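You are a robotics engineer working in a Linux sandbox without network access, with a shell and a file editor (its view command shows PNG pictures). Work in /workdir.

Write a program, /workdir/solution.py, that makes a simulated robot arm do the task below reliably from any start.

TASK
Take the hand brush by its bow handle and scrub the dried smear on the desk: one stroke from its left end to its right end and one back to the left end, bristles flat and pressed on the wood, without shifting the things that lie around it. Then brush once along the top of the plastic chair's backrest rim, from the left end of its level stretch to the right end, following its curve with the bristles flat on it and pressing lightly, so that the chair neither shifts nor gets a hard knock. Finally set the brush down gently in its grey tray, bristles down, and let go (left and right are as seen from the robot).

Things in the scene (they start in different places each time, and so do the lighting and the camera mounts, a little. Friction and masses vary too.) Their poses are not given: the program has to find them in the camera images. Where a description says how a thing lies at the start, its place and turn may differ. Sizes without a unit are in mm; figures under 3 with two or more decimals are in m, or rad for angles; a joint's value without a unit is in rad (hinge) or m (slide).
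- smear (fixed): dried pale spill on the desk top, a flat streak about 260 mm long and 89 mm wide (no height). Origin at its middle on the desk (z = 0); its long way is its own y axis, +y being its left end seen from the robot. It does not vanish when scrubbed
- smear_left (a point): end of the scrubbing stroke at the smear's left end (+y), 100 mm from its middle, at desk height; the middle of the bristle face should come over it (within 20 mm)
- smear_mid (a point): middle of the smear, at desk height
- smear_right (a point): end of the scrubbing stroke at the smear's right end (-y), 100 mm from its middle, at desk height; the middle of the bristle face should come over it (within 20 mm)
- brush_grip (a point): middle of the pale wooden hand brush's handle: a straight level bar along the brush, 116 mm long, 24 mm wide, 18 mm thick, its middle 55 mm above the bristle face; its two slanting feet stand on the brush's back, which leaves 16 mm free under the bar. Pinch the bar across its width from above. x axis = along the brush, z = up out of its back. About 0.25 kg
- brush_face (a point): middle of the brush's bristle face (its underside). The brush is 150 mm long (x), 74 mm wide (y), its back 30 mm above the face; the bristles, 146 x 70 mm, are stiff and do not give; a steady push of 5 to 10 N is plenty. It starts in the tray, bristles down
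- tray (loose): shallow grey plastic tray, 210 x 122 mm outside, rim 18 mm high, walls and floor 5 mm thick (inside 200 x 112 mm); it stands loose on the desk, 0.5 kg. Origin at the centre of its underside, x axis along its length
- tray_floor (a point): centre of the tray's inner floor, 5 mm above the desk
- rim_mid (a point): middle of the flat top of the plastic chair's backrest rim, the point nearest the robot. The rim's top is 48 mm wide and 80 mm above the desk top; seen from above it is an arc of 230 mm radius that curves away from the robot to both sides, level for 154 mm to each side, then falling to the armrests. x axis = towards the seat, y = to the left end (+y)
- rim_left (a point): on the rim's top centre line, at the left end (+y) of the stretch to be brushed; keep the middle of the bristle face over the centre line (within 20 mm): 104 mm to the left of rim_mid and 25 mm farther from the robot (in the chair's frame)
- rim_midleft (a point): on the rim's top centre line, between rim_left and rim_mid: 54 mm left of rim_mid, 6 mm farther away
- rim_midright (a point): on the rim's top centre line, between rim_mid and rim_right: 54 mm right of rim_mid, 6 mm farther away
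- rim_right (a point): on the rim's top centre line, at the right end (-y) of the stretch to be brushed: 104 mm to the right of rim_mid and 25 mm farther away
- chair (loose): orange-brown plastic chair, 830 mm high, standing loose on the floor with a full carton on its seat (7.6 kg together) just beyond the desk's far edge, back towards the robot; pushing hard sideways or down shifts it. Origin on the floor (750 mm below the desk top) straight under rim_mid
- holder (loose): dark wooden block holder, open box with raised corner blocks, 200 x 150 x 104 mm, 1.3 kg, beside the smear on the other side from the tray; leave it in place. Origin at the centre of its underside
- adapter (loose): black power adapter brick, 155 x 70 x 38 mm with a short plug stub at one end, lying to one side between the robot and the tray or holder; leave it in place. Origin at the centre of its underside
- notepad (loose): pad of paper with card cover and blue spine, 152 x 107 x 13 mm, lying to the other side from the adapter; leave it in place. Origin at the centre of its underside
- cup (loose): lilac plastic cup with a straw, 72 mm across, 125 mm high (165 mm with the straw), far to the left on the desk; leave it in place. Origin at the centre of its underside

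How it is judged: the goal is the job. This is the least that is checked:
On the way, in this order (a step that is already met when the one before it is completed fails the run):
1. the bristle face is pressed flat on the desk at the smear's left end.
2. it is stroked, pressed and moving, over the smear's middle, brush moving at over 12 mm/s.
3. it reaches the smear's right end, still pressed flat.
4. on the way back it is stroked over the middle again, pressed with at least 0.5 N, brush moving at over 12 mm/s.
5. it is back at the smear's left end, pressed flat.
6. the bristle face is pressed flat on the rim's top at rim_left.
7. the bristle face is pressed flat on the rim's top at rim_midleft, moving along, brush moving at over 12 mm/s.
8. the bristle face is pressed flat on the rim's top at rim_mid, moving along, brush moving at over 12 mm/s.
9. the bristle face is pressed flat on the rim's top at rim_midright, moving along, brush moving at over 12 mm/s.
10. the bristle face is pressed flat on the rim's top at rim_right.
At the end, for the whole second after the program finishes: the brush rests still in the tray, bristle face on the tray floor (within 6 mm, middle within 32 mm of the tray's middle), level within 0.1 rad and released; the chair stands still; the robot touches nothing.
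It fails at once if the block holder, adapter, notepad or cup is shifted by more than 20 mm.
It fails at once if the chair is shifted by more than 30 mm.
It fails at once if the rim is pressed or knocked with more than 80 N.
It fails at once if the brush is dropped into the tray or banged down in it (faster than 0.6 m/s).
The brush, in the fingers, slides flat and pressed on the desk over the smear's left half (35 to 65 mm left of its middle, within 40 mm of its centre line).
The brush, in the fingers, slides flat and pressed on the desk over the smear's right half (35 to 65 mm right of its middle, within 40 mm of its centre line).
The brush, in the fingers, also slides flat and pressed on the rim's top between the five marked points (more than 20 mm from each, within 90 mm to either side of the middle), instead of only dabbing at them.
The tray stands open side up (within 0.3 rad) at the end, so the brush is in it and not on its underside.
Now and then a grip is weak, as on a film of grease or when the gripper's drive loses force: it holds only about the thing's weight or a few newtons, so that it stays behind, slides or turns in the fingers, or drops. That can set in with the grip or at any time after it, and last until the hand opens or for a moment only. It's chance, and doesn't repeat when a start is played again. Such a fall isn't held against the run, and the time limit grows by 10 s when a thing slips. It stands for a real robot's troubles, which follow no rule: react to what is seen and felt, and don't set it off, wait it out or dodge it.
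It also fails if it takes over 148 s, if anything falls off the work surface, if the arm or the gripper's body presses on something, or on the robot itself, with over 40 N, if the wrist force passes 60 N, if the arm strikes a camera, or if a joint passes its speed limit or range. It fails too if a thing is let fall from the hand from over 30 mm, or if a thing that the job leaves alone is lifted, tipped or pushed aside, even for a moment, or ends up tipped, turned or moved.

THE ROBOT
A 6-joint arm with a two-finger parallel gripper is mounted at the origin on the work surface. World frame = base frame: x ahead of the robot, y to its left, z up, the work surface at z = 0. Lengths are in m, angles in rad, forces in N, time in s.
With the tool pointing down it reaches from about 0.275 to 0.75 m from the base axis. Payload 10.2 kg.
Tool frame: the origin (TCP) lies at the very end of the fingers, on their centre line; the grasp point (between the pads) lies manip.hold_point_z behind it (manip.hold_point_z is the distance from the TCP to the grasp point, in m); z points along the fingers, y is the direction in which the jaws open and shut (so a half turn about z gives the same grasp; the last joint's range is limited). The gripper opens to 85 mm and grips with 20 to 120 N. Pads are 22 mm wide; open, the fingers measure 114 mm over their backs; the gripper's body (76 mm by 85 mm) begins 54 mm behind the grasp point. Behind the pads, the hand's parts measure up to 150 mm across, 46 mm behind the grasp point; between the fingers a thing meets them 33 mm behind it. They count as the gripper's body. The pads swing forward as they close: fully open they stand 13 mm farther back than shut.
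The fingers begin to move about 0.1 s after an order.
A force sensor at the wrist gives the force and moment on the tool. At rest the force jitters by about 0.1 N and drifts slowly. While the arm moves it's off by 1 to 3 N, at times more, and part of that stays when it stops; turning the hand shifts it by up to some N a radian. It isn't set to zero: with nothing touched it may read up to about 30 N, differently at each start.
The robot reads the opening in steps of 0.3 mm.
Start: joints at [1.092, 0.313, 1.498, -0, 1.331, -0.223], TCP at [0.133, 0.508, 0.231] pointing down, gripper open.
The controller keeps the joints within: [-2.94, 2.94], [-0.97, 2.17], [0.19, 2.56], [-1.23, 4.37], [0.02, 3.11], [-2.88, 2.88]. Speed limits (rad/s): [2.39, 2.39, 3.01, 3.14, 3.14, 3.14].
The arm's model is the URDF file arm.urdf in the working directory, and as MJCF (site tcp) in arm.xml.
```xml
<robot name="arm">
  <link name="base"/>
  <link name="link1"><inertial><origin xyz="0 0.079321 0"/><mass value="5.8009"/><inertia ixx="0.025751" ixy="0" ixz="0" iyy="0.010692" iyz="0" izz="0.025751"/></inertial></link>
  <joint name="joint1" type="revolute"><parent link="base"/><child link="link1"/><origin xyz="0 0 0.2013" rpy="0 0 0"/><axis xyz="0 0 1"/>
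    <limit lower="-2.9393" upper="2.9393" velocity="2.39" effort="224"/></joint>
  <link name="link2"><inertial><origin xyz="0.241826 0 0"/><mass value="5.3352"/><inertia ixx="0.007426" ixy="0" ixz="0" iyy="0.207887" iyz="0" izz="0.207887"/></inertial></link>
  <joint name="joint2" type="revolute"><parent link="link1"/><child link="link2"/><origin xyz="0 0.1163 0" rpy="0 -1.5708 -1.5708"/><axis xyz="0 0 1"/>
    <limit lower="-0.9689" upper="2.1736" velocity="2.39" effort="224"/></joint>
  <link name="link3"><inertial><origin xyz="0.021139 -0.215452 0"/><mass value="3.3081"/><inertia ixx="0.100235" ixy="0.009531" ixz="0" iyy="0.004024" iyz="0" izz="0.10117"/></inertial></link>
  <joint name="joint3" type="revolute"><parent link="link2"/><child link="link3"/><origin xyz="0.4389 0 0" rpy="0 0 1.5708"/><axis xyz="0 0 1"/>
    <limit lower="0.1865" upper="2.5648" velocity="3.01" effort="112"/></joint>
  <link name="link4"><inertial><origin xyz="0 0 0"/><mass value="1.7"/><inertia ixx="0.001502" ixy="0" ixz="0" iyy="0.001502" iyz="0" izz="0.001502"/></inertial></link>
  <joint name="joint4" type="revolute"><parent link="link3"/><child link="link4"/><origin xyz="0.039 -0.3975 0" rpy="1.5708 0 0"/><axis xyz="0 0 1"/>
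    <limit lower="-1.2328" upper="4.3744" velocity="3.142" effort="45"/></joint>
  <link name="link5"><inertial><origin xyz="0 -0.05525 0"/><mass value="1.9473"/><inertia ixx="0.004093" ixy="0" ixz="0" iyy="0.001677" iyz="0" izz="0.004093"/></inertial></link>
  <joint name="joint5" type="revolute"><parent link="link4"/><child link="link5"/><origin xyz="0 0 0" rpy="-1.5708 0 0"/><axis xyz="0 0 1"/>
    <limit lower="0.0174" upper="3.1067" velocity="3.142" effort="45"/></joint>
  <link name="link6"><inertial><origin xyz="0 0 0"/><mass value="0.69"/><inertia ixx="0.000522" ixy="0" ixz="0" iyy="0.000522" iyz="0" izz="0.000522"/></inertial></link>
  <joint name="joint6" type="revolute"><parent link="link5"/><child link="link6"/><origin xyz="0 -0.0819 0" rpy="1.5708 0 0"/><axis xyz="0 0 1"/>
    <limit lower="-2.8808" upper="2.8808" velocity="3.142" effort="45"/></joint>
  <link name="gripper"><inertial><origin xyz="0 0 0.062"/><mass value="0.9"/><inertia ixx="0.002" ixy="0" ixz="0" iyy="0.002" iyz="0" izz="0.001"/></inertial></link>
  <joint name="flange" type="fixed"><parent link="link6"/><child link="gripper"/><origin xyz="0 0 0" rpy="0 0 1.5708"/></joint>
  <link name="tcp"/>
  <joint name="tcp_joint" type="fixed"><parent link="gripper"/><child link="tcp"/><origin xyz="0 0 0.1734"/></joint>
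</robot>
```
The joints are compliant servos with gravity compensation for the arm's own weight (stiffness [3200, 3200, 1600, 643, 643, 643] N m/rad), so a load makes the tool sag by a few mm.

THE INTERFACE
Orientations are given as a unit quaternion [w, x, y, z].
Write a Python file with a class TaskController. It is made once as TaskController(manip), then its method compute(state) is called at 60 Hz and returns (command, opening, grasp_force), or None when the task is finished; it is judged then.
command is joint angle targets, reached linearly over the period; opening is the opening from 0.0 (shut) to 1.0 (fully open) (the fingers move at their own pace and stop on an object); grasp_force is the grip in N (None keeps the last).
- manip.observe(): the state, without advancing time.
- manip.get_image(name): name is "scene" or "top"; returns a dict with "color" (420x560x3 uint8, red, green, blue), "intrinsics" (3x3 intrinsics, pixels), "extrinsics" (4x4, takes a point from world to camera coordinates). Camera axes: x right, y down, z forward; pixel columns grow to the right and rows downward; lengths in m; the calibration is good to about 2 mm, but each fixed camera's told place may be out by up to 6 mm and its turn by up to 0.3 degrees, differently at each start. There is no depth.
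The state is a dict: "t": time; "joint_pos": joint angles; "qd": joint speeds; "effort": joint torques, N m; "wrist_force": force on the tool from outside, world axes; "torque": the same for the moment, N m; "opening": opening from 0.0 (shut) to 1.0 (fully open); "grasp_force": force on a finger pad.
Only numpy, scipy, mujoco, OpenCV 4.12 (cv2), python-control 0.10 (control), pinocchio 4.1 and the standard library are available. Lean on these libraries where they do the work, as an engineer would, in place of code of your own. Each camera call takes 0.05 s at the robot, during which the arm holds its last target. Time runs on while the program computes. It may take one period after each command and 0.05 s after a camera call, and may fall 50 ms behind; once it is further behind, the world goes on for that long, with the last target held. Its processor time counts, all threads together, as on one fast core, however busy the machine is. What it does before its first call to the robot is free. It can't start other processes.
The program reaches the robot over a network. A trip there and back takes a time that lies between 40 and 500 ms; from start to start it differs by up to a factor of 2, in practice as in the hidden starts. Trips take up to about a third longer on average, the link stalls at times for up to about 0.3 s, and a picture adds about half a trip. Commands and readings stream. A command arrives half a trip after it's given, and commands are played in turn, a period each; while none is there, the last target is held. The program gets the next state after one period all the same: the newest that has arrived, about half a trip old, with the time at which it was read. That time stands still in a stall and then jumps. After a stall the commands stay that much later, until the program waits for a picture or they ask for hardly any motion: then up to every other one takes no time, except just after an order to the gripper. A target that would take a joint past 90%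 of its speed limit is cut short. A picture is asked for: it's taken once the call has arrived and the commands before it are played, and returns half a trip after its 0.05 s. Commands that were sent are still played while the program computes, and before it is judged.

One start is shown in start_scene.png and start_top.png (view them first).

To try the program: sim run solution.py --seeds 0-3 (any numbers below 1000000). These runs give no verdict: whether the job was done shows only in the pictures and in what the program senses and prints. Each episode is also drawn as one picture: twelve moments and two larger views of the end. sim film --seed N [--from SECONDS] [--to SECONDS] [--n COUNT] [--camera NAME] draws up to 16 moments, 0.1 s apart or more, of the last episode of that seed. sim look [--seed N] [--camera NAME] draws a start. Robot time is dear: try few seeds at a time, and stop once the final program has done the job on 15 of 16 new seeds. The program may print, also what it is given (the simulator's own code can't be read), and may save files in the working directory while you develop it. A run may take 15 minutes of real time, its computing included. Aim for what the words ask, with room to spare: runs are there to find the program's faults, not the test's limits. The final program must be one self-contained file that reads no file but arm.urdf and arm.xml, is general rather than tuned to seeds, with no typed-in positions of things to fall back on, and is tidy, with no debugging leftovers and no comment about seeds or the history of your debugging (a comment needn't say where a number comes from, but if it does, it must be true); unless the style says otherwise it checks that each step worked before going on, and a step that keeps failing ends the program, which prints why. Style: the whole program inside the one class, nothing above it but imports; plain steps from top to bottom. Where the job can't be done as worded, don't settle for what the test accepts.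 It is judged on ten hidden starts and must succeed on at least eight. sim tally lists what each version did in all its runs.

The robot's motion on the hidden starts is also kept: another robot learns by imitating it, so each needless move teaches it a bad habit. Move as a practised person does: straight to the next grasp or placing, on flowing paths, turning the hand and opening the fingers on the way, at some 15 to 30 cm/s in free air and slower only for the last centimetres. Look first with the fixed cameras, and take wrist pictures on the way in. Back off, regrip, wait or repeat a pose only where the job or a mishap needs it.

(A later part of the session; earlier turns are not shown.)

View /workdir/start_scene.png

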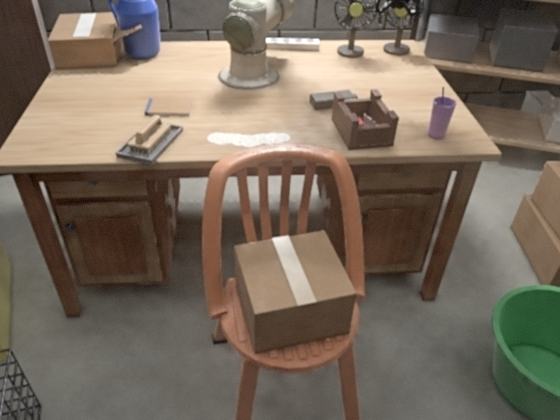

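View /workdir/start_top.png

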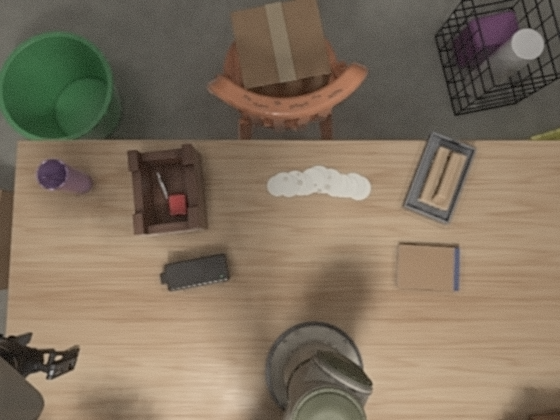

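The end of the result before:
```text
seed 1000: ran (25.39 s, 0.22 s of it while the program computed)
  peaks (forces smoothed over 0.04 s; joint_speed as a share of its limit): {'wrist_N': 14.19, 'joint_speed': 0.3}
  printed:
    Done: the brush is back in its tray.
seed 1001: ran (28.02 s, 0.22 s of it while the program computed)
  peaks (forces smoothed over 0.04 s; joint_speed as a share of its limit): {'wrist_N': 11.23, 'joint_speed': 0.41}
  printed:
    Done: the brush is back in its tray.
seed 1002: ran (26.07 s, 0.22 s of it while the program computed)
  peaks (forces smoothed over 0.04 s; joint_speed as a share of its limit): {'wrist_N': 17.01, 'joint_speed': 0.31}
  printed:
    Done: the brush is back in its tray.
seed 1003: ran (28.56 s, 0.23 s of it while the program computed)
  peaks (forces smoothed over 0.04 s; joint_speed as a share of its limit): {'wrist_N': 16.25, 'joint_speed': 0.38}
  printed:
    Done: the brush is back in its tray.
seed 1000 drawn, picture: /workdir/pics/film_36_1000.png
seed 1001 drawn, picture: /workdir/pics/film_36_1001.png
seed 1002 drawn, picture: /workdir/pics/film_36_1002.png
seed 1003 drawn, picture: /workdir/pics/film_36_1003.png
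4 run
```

```bash
cd /workdir; for r in 1004-1007 1008-1011 1012-1015; do sim run solution.py --seeds $r | grep -v -e drawn -e printed: | sed 's/(forces.*limit)//'; done
python - <<'E'
import cv2,glob,numpy as np
I=[cv2.imread(glob.glob(f'pics/film_*_{s}.png')[0])[675:] for s in range(1000,1016)]
I=[np.hstack([i[60:330,:600],i[60:330,640:1160]]) for i in I]
for n,k in(('a',0),('b',8)): cv2.imwrite(n+'.png',np.vstack([np.hstack(I[k+2*r:k+2*r+2]) for r in range(4)]))
E
```

View /workdir/a.png

View /workdir/b.png

```text
seed 1004: ran (27.87 s, 0.24 s of it while the program computed)
  peaks : {'wrist_N': 17.14, 'joint_speed': 0.45}
    Done: the brush is back in its tray.
seed 1005: ran (31.1 s, 0.25 s of it while the program computed)
  peaks : {'wrist_N': 16.68, 'joint_speed': 0.38}
    The grip is weak or has slipped: gripping afresh.
    Done: the brush is back in its tray.
seed 1006: ran (26.02 s, 0.23 s of it while the program computed)
  peaks : {'wrist_N': 14.87, 'joint_speed': 0.32}
    Done: the brush is back in its tray.
seed 1007: ran (36.42 s, 0.23 s of it while the program computed)
  peaks : {'wrist_N': 17.36, 'joint_speed': 0.32}
    scrub_smear: the brush has slipped out of the fingers
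    Done: the brush is back in its tray.
4 run
seed 1008: ran (26.29 s, 0.24 s of it while the program computed)
  peaks : {'wrist_N': 16.09, 'joint_speed': 0.37}
    Done: the brush is back in its tray.
seed 1009: ran (37.72 s, 0.23 s of it while the program computed)
  peaks : {'wrist_N': 15.19, 'joint_speed': 0.48}
    The tray is in the stroke's way: sliding it 40 mm.
    The grip is weak or has slipped: gripping afresh.
    Done: the brush is back in its tray.
seed 1010: ran (29.08 s, 0.25 s of it while the program computed)
  peaks : {'wrist_N': 14.89, 'joint_speed': 0.44}
    Done: the brush is back in its tray.
seed 1011: ran (25.75 s, 0.23 s of it while the program computed)
  peaks : {'wrist_N': 12.74, 'joint_speed': 0.31}
    Done: the brush is back in its tray.
4 run
seed 1012: ran (26.84 s, 0.23 s of it while the program computed)
  peaks : {'wrist_N': 17.19, 'joint_speed': 0.38}
    Done: the brush is back in its tray.
seed 1013: ran (31.88 s, 0.24 s of it while the program computed)
  peaks : {'wrist_N': 14.99, 'joint_speed': 0.38}
    The grip is weak or has slipped: gripping afresh.
    scrub_smear: the grip gave way at the start of the lift
    Done: the brush is back in its tray.
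seed 1014: ran (24.34 s, 0.23 s of it while the program computed)
  peaks : {'wrist_N': 8.94, 'joint_speed': 0.52}
    Done: the brush is back in its tray.
seed 1015: ran (24.22 s, 0.21 s of it while the program computed)
  peaks : {'wrist_N': 12.82, 'joint_speed': 0.38}
    Done: the brush is back in its tray.
4 run
```

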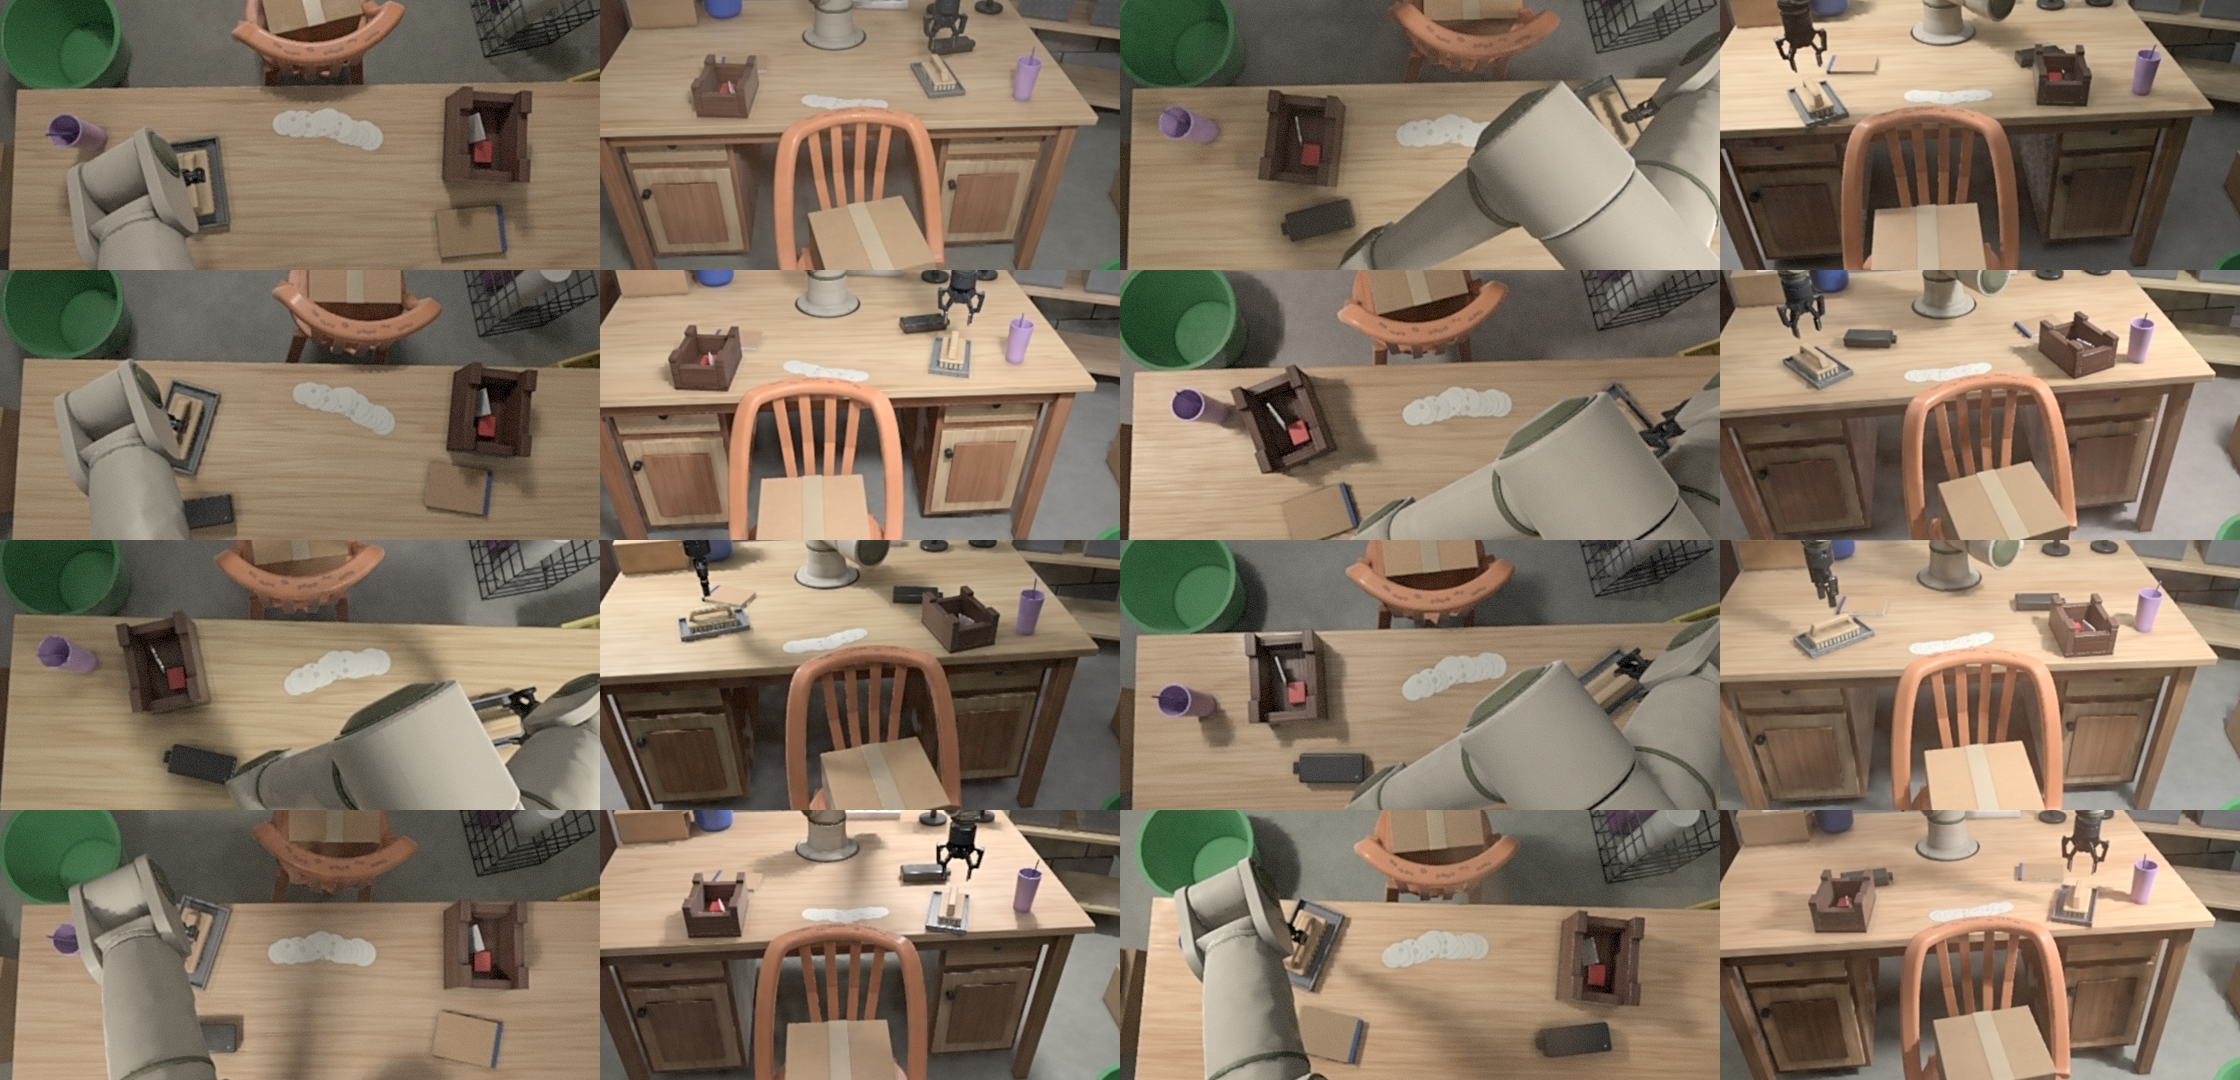

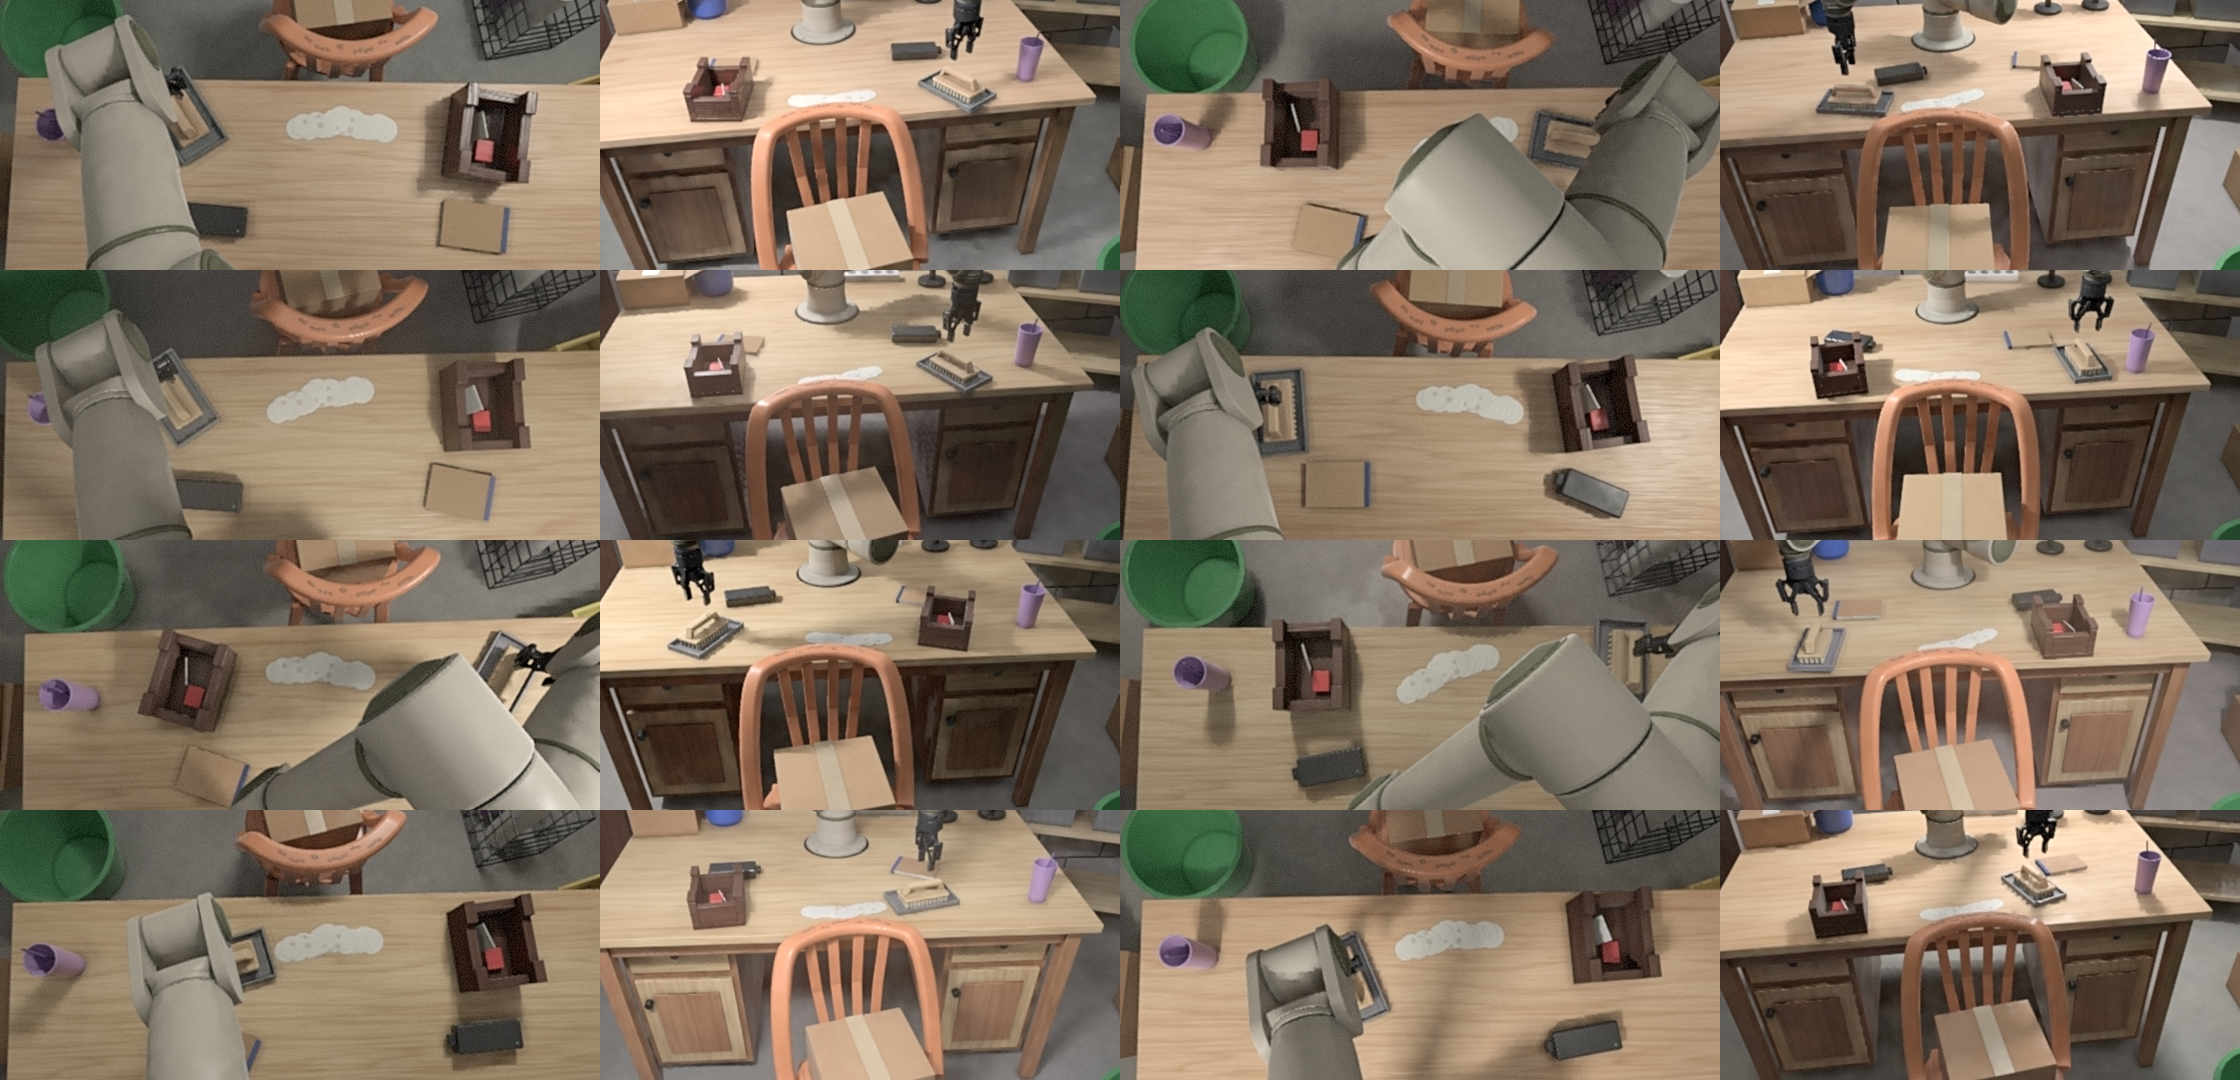

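```bash
cd /workdir; sim film --seed 1014 --from 6.5 --to 18.5 --n 16 --camera scene >/dev/null; python - <<'E'
import cv2,glob,numpy as np
f=cv2.imread(glob.glob('pics/part_*_1014.png')[0]);h,w=f.shape[0]//4,f.shape[1]//4
T=[cv2.resize(f[r*h:(r+1)*h,c*w:(c+1)*w][30:110,100:220],None,fx=4,fy=4,interpolation=cv2.INTER_CUBIC) for r in range(4) for c in range(4)]
cv2.imwrite('a.png',np.vstack([np.hstack(T[4*r:4*r+4]) for r in range(4)]))
D=[]
for s in range(1000,1016):
    i=cv2.imread(glob.glob(f'pics/film_*_{s}.png')[0]).astype(int);d=np.clip(128+2*(i[450:675,900:]-i[:225,:300]),0,255).astype(np.uint8)
    D.append(cv2.resize(d[15:150],None,fx=1.6,fy=1.6))
cv2.imwrite('b.png',np.vstack([np.hstack(D[4*r:4*r+4]) for r in range(4)]))
E
sim tally | tail -20
```

View /workdir/a.png

View /workdir/b.png

```text
versions 1-1: 2 runs
version 2, grab.py: 12 runs, on seeds 2-13; peak wrist force 0 N, highest fall 0 mm, largest shift of a thing to be left alone 0 mm
version 3, exp1.py: 2 runs, on seeds 0-1; peak wrist force 32 N, highest fall 38 mm, largest shift of a thing to be left alone 0 mm
version 4, dev.py: 3 runs, on seeds 1-2,11; peak wrist force 0 N, highest fall 0 mm, largest shift of a thing to be left alone 0 mm
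version 5, dev.py: 3 runs, on seeds 1-2,11; peak wrist force 17 N, highest fall 0 mm, largest shift of a thing to be left alone 0 mm
version 6, dev.py: 1 runs, on seeds 1; peak wrist force 61 N, highest fall 0 mm, largest shift of a thing to be left alone 0 mm
version 7, dev.py: 1 runs, on seeds 1; peak wrist force 14 N, highest fall 0 mm, largest shift of a thing to be left alone 0 mm
version 8, dev.py: 4 runs, on seeds 3-6; peak wrist force 17 N, highest fall 0 mm, largest shift of a thing to be left alone 0 mm
version 9, dev.py: 1 runs, on seeds 7; peak wrist force 15 N, highest fall 14 mm, largest shift of a thing to be left alone 0 mm
version 10, dev.py: 1 runs, on seeds 8; peak wrist force 15 N, highest fall 86 mm, largest shift of a thing to be left alone 0 mm
version 11, dev.py: 1 runs, on seeds 109; peak wrist force 60 N, highest fall 0 mm, largest shift of a thing to be left alone 0 mm
version 12, dev.py: 1 runs, on seeds 109; peak wrist force 22 N, highest fall 0 mm, largest shift of a thing to be left alone 0 mm
version 13, solution.py as it stands: 16 runs, on seeds 1000-1015; peak wrist force 17 N, highest fall 0 mm, largest shift of a thing to be left alone 0 mm
```

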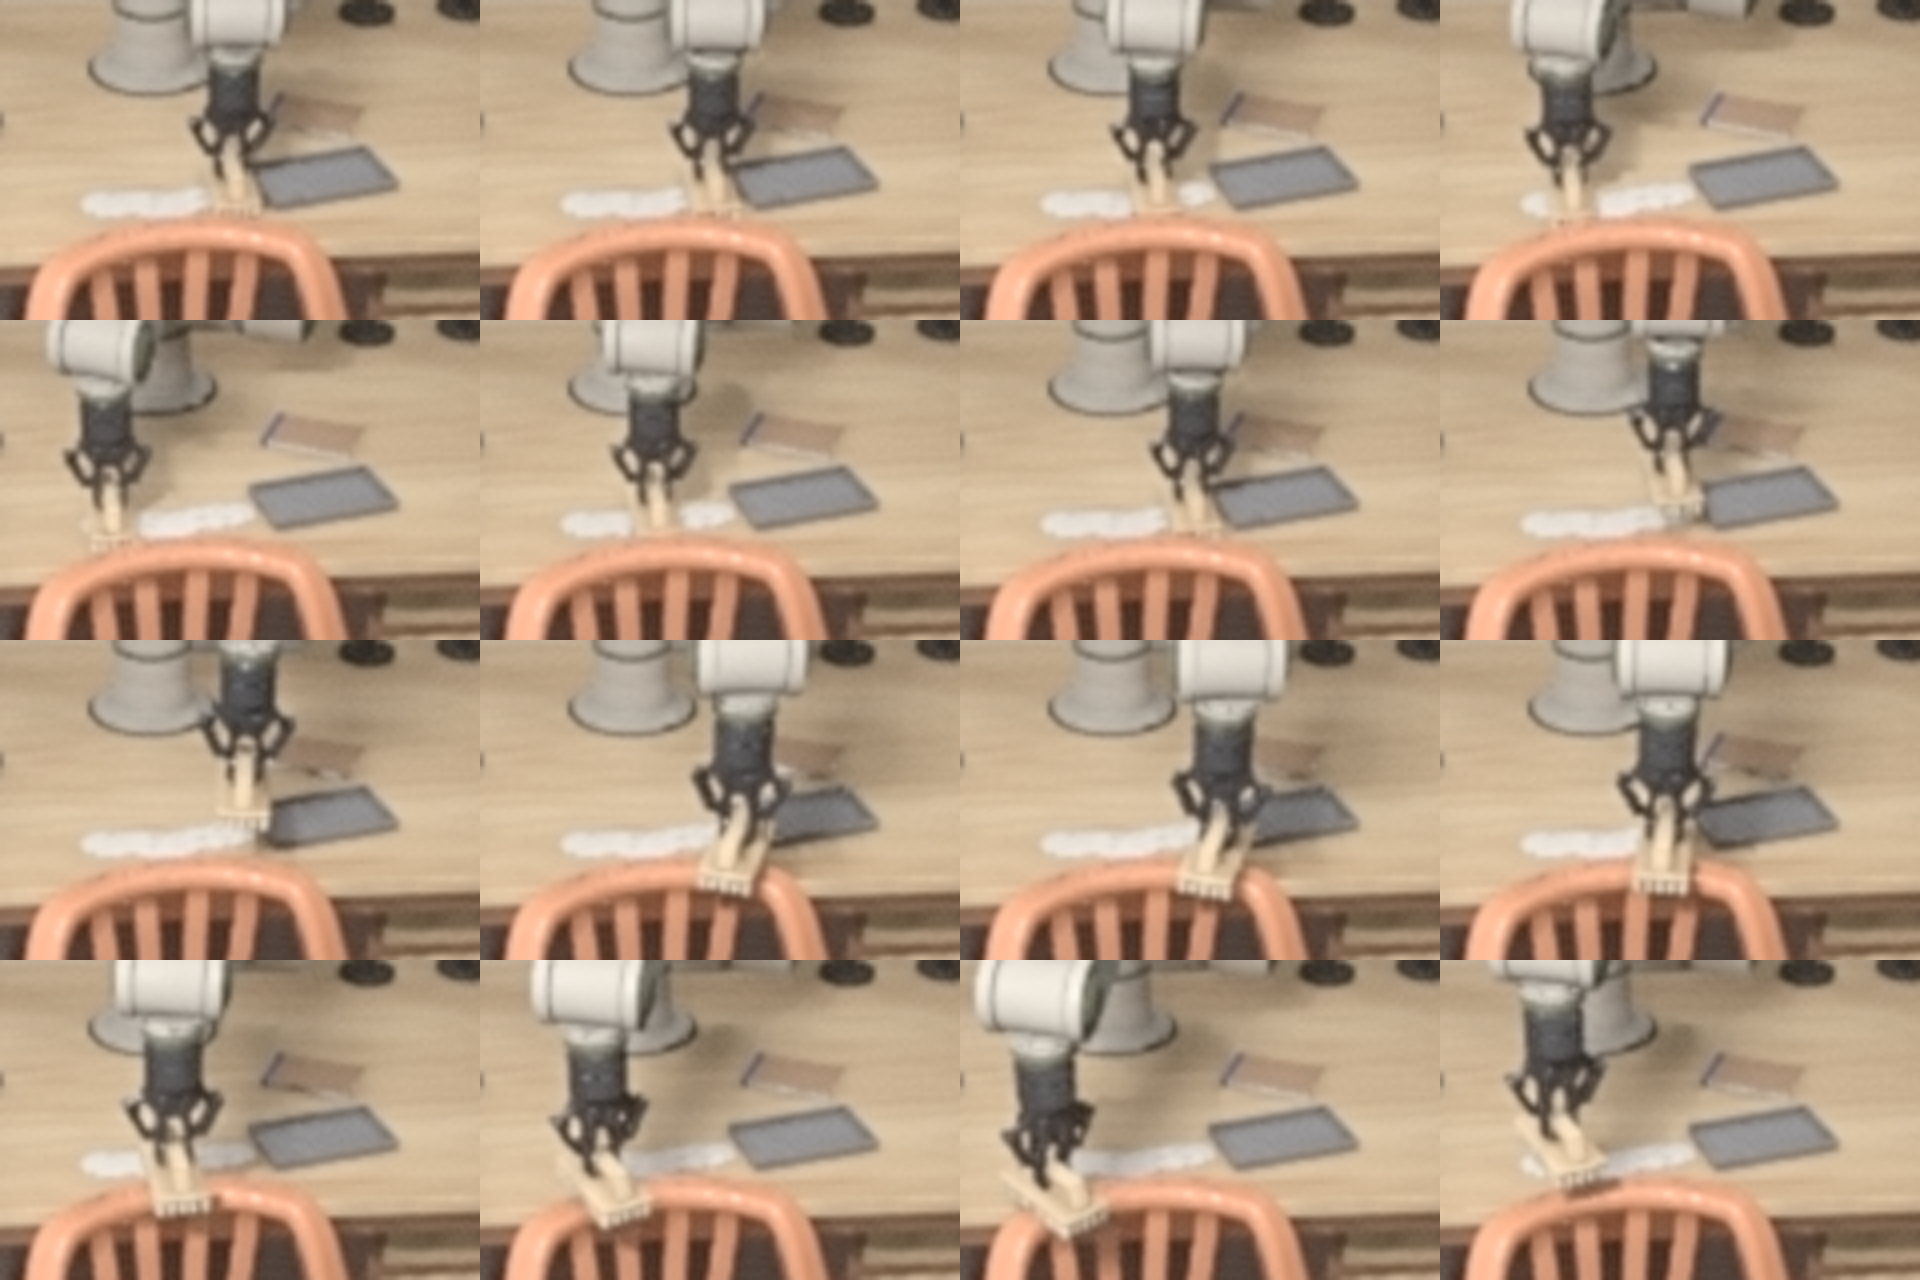

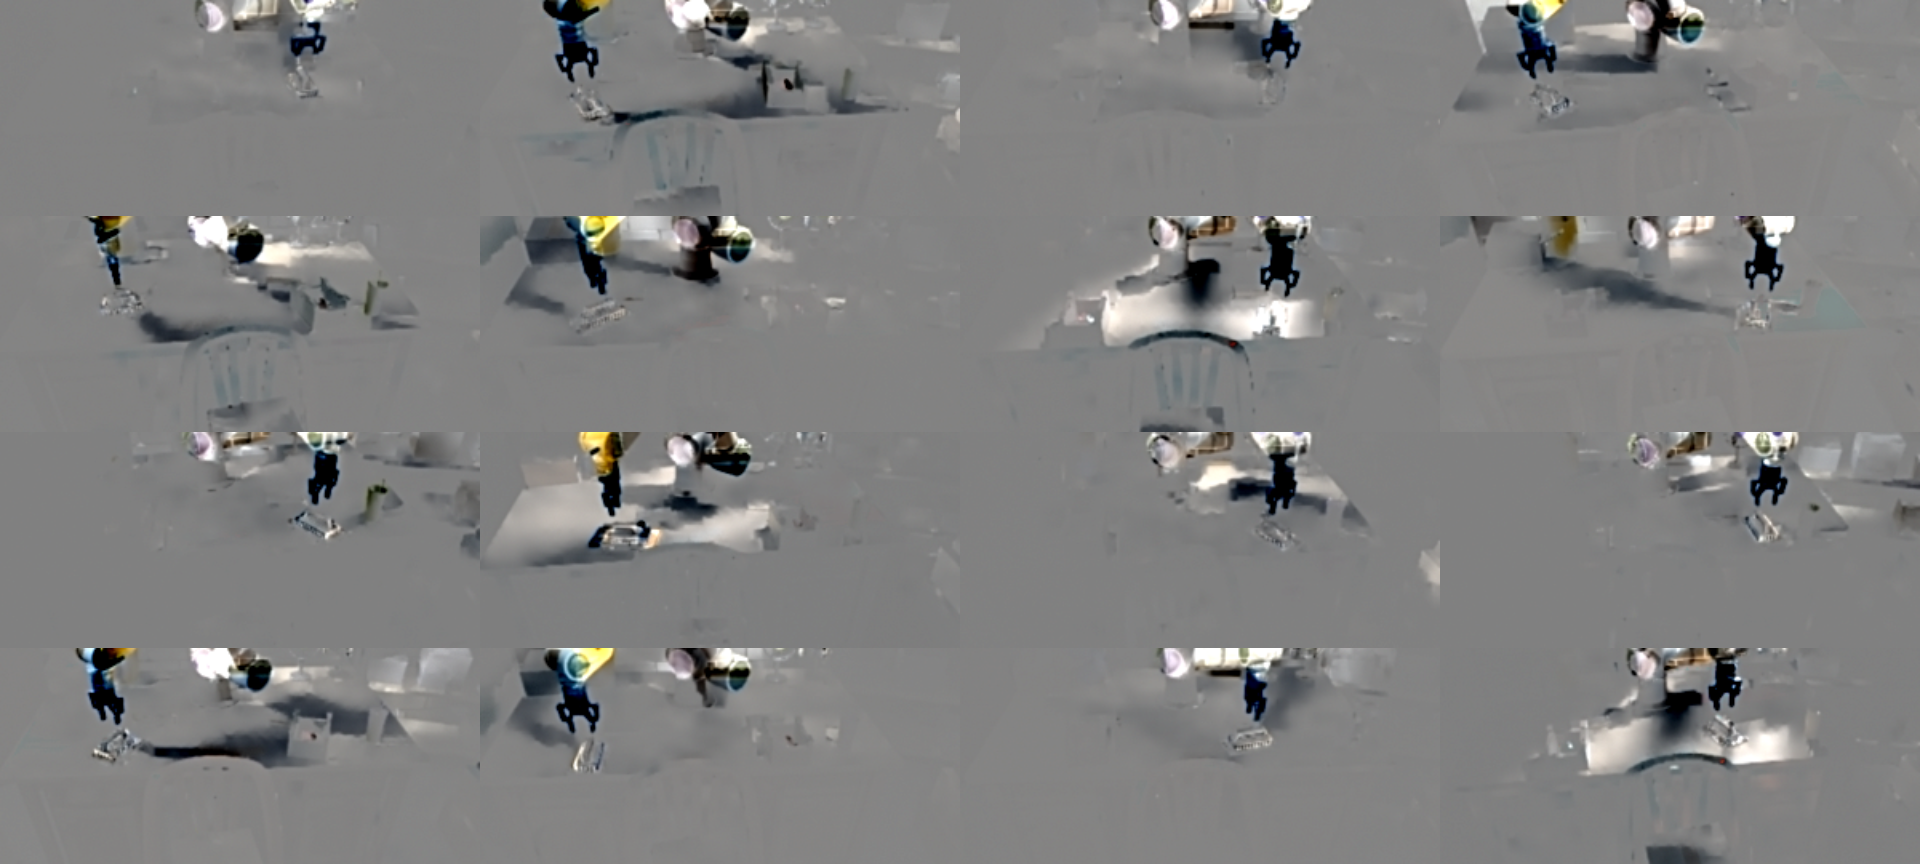

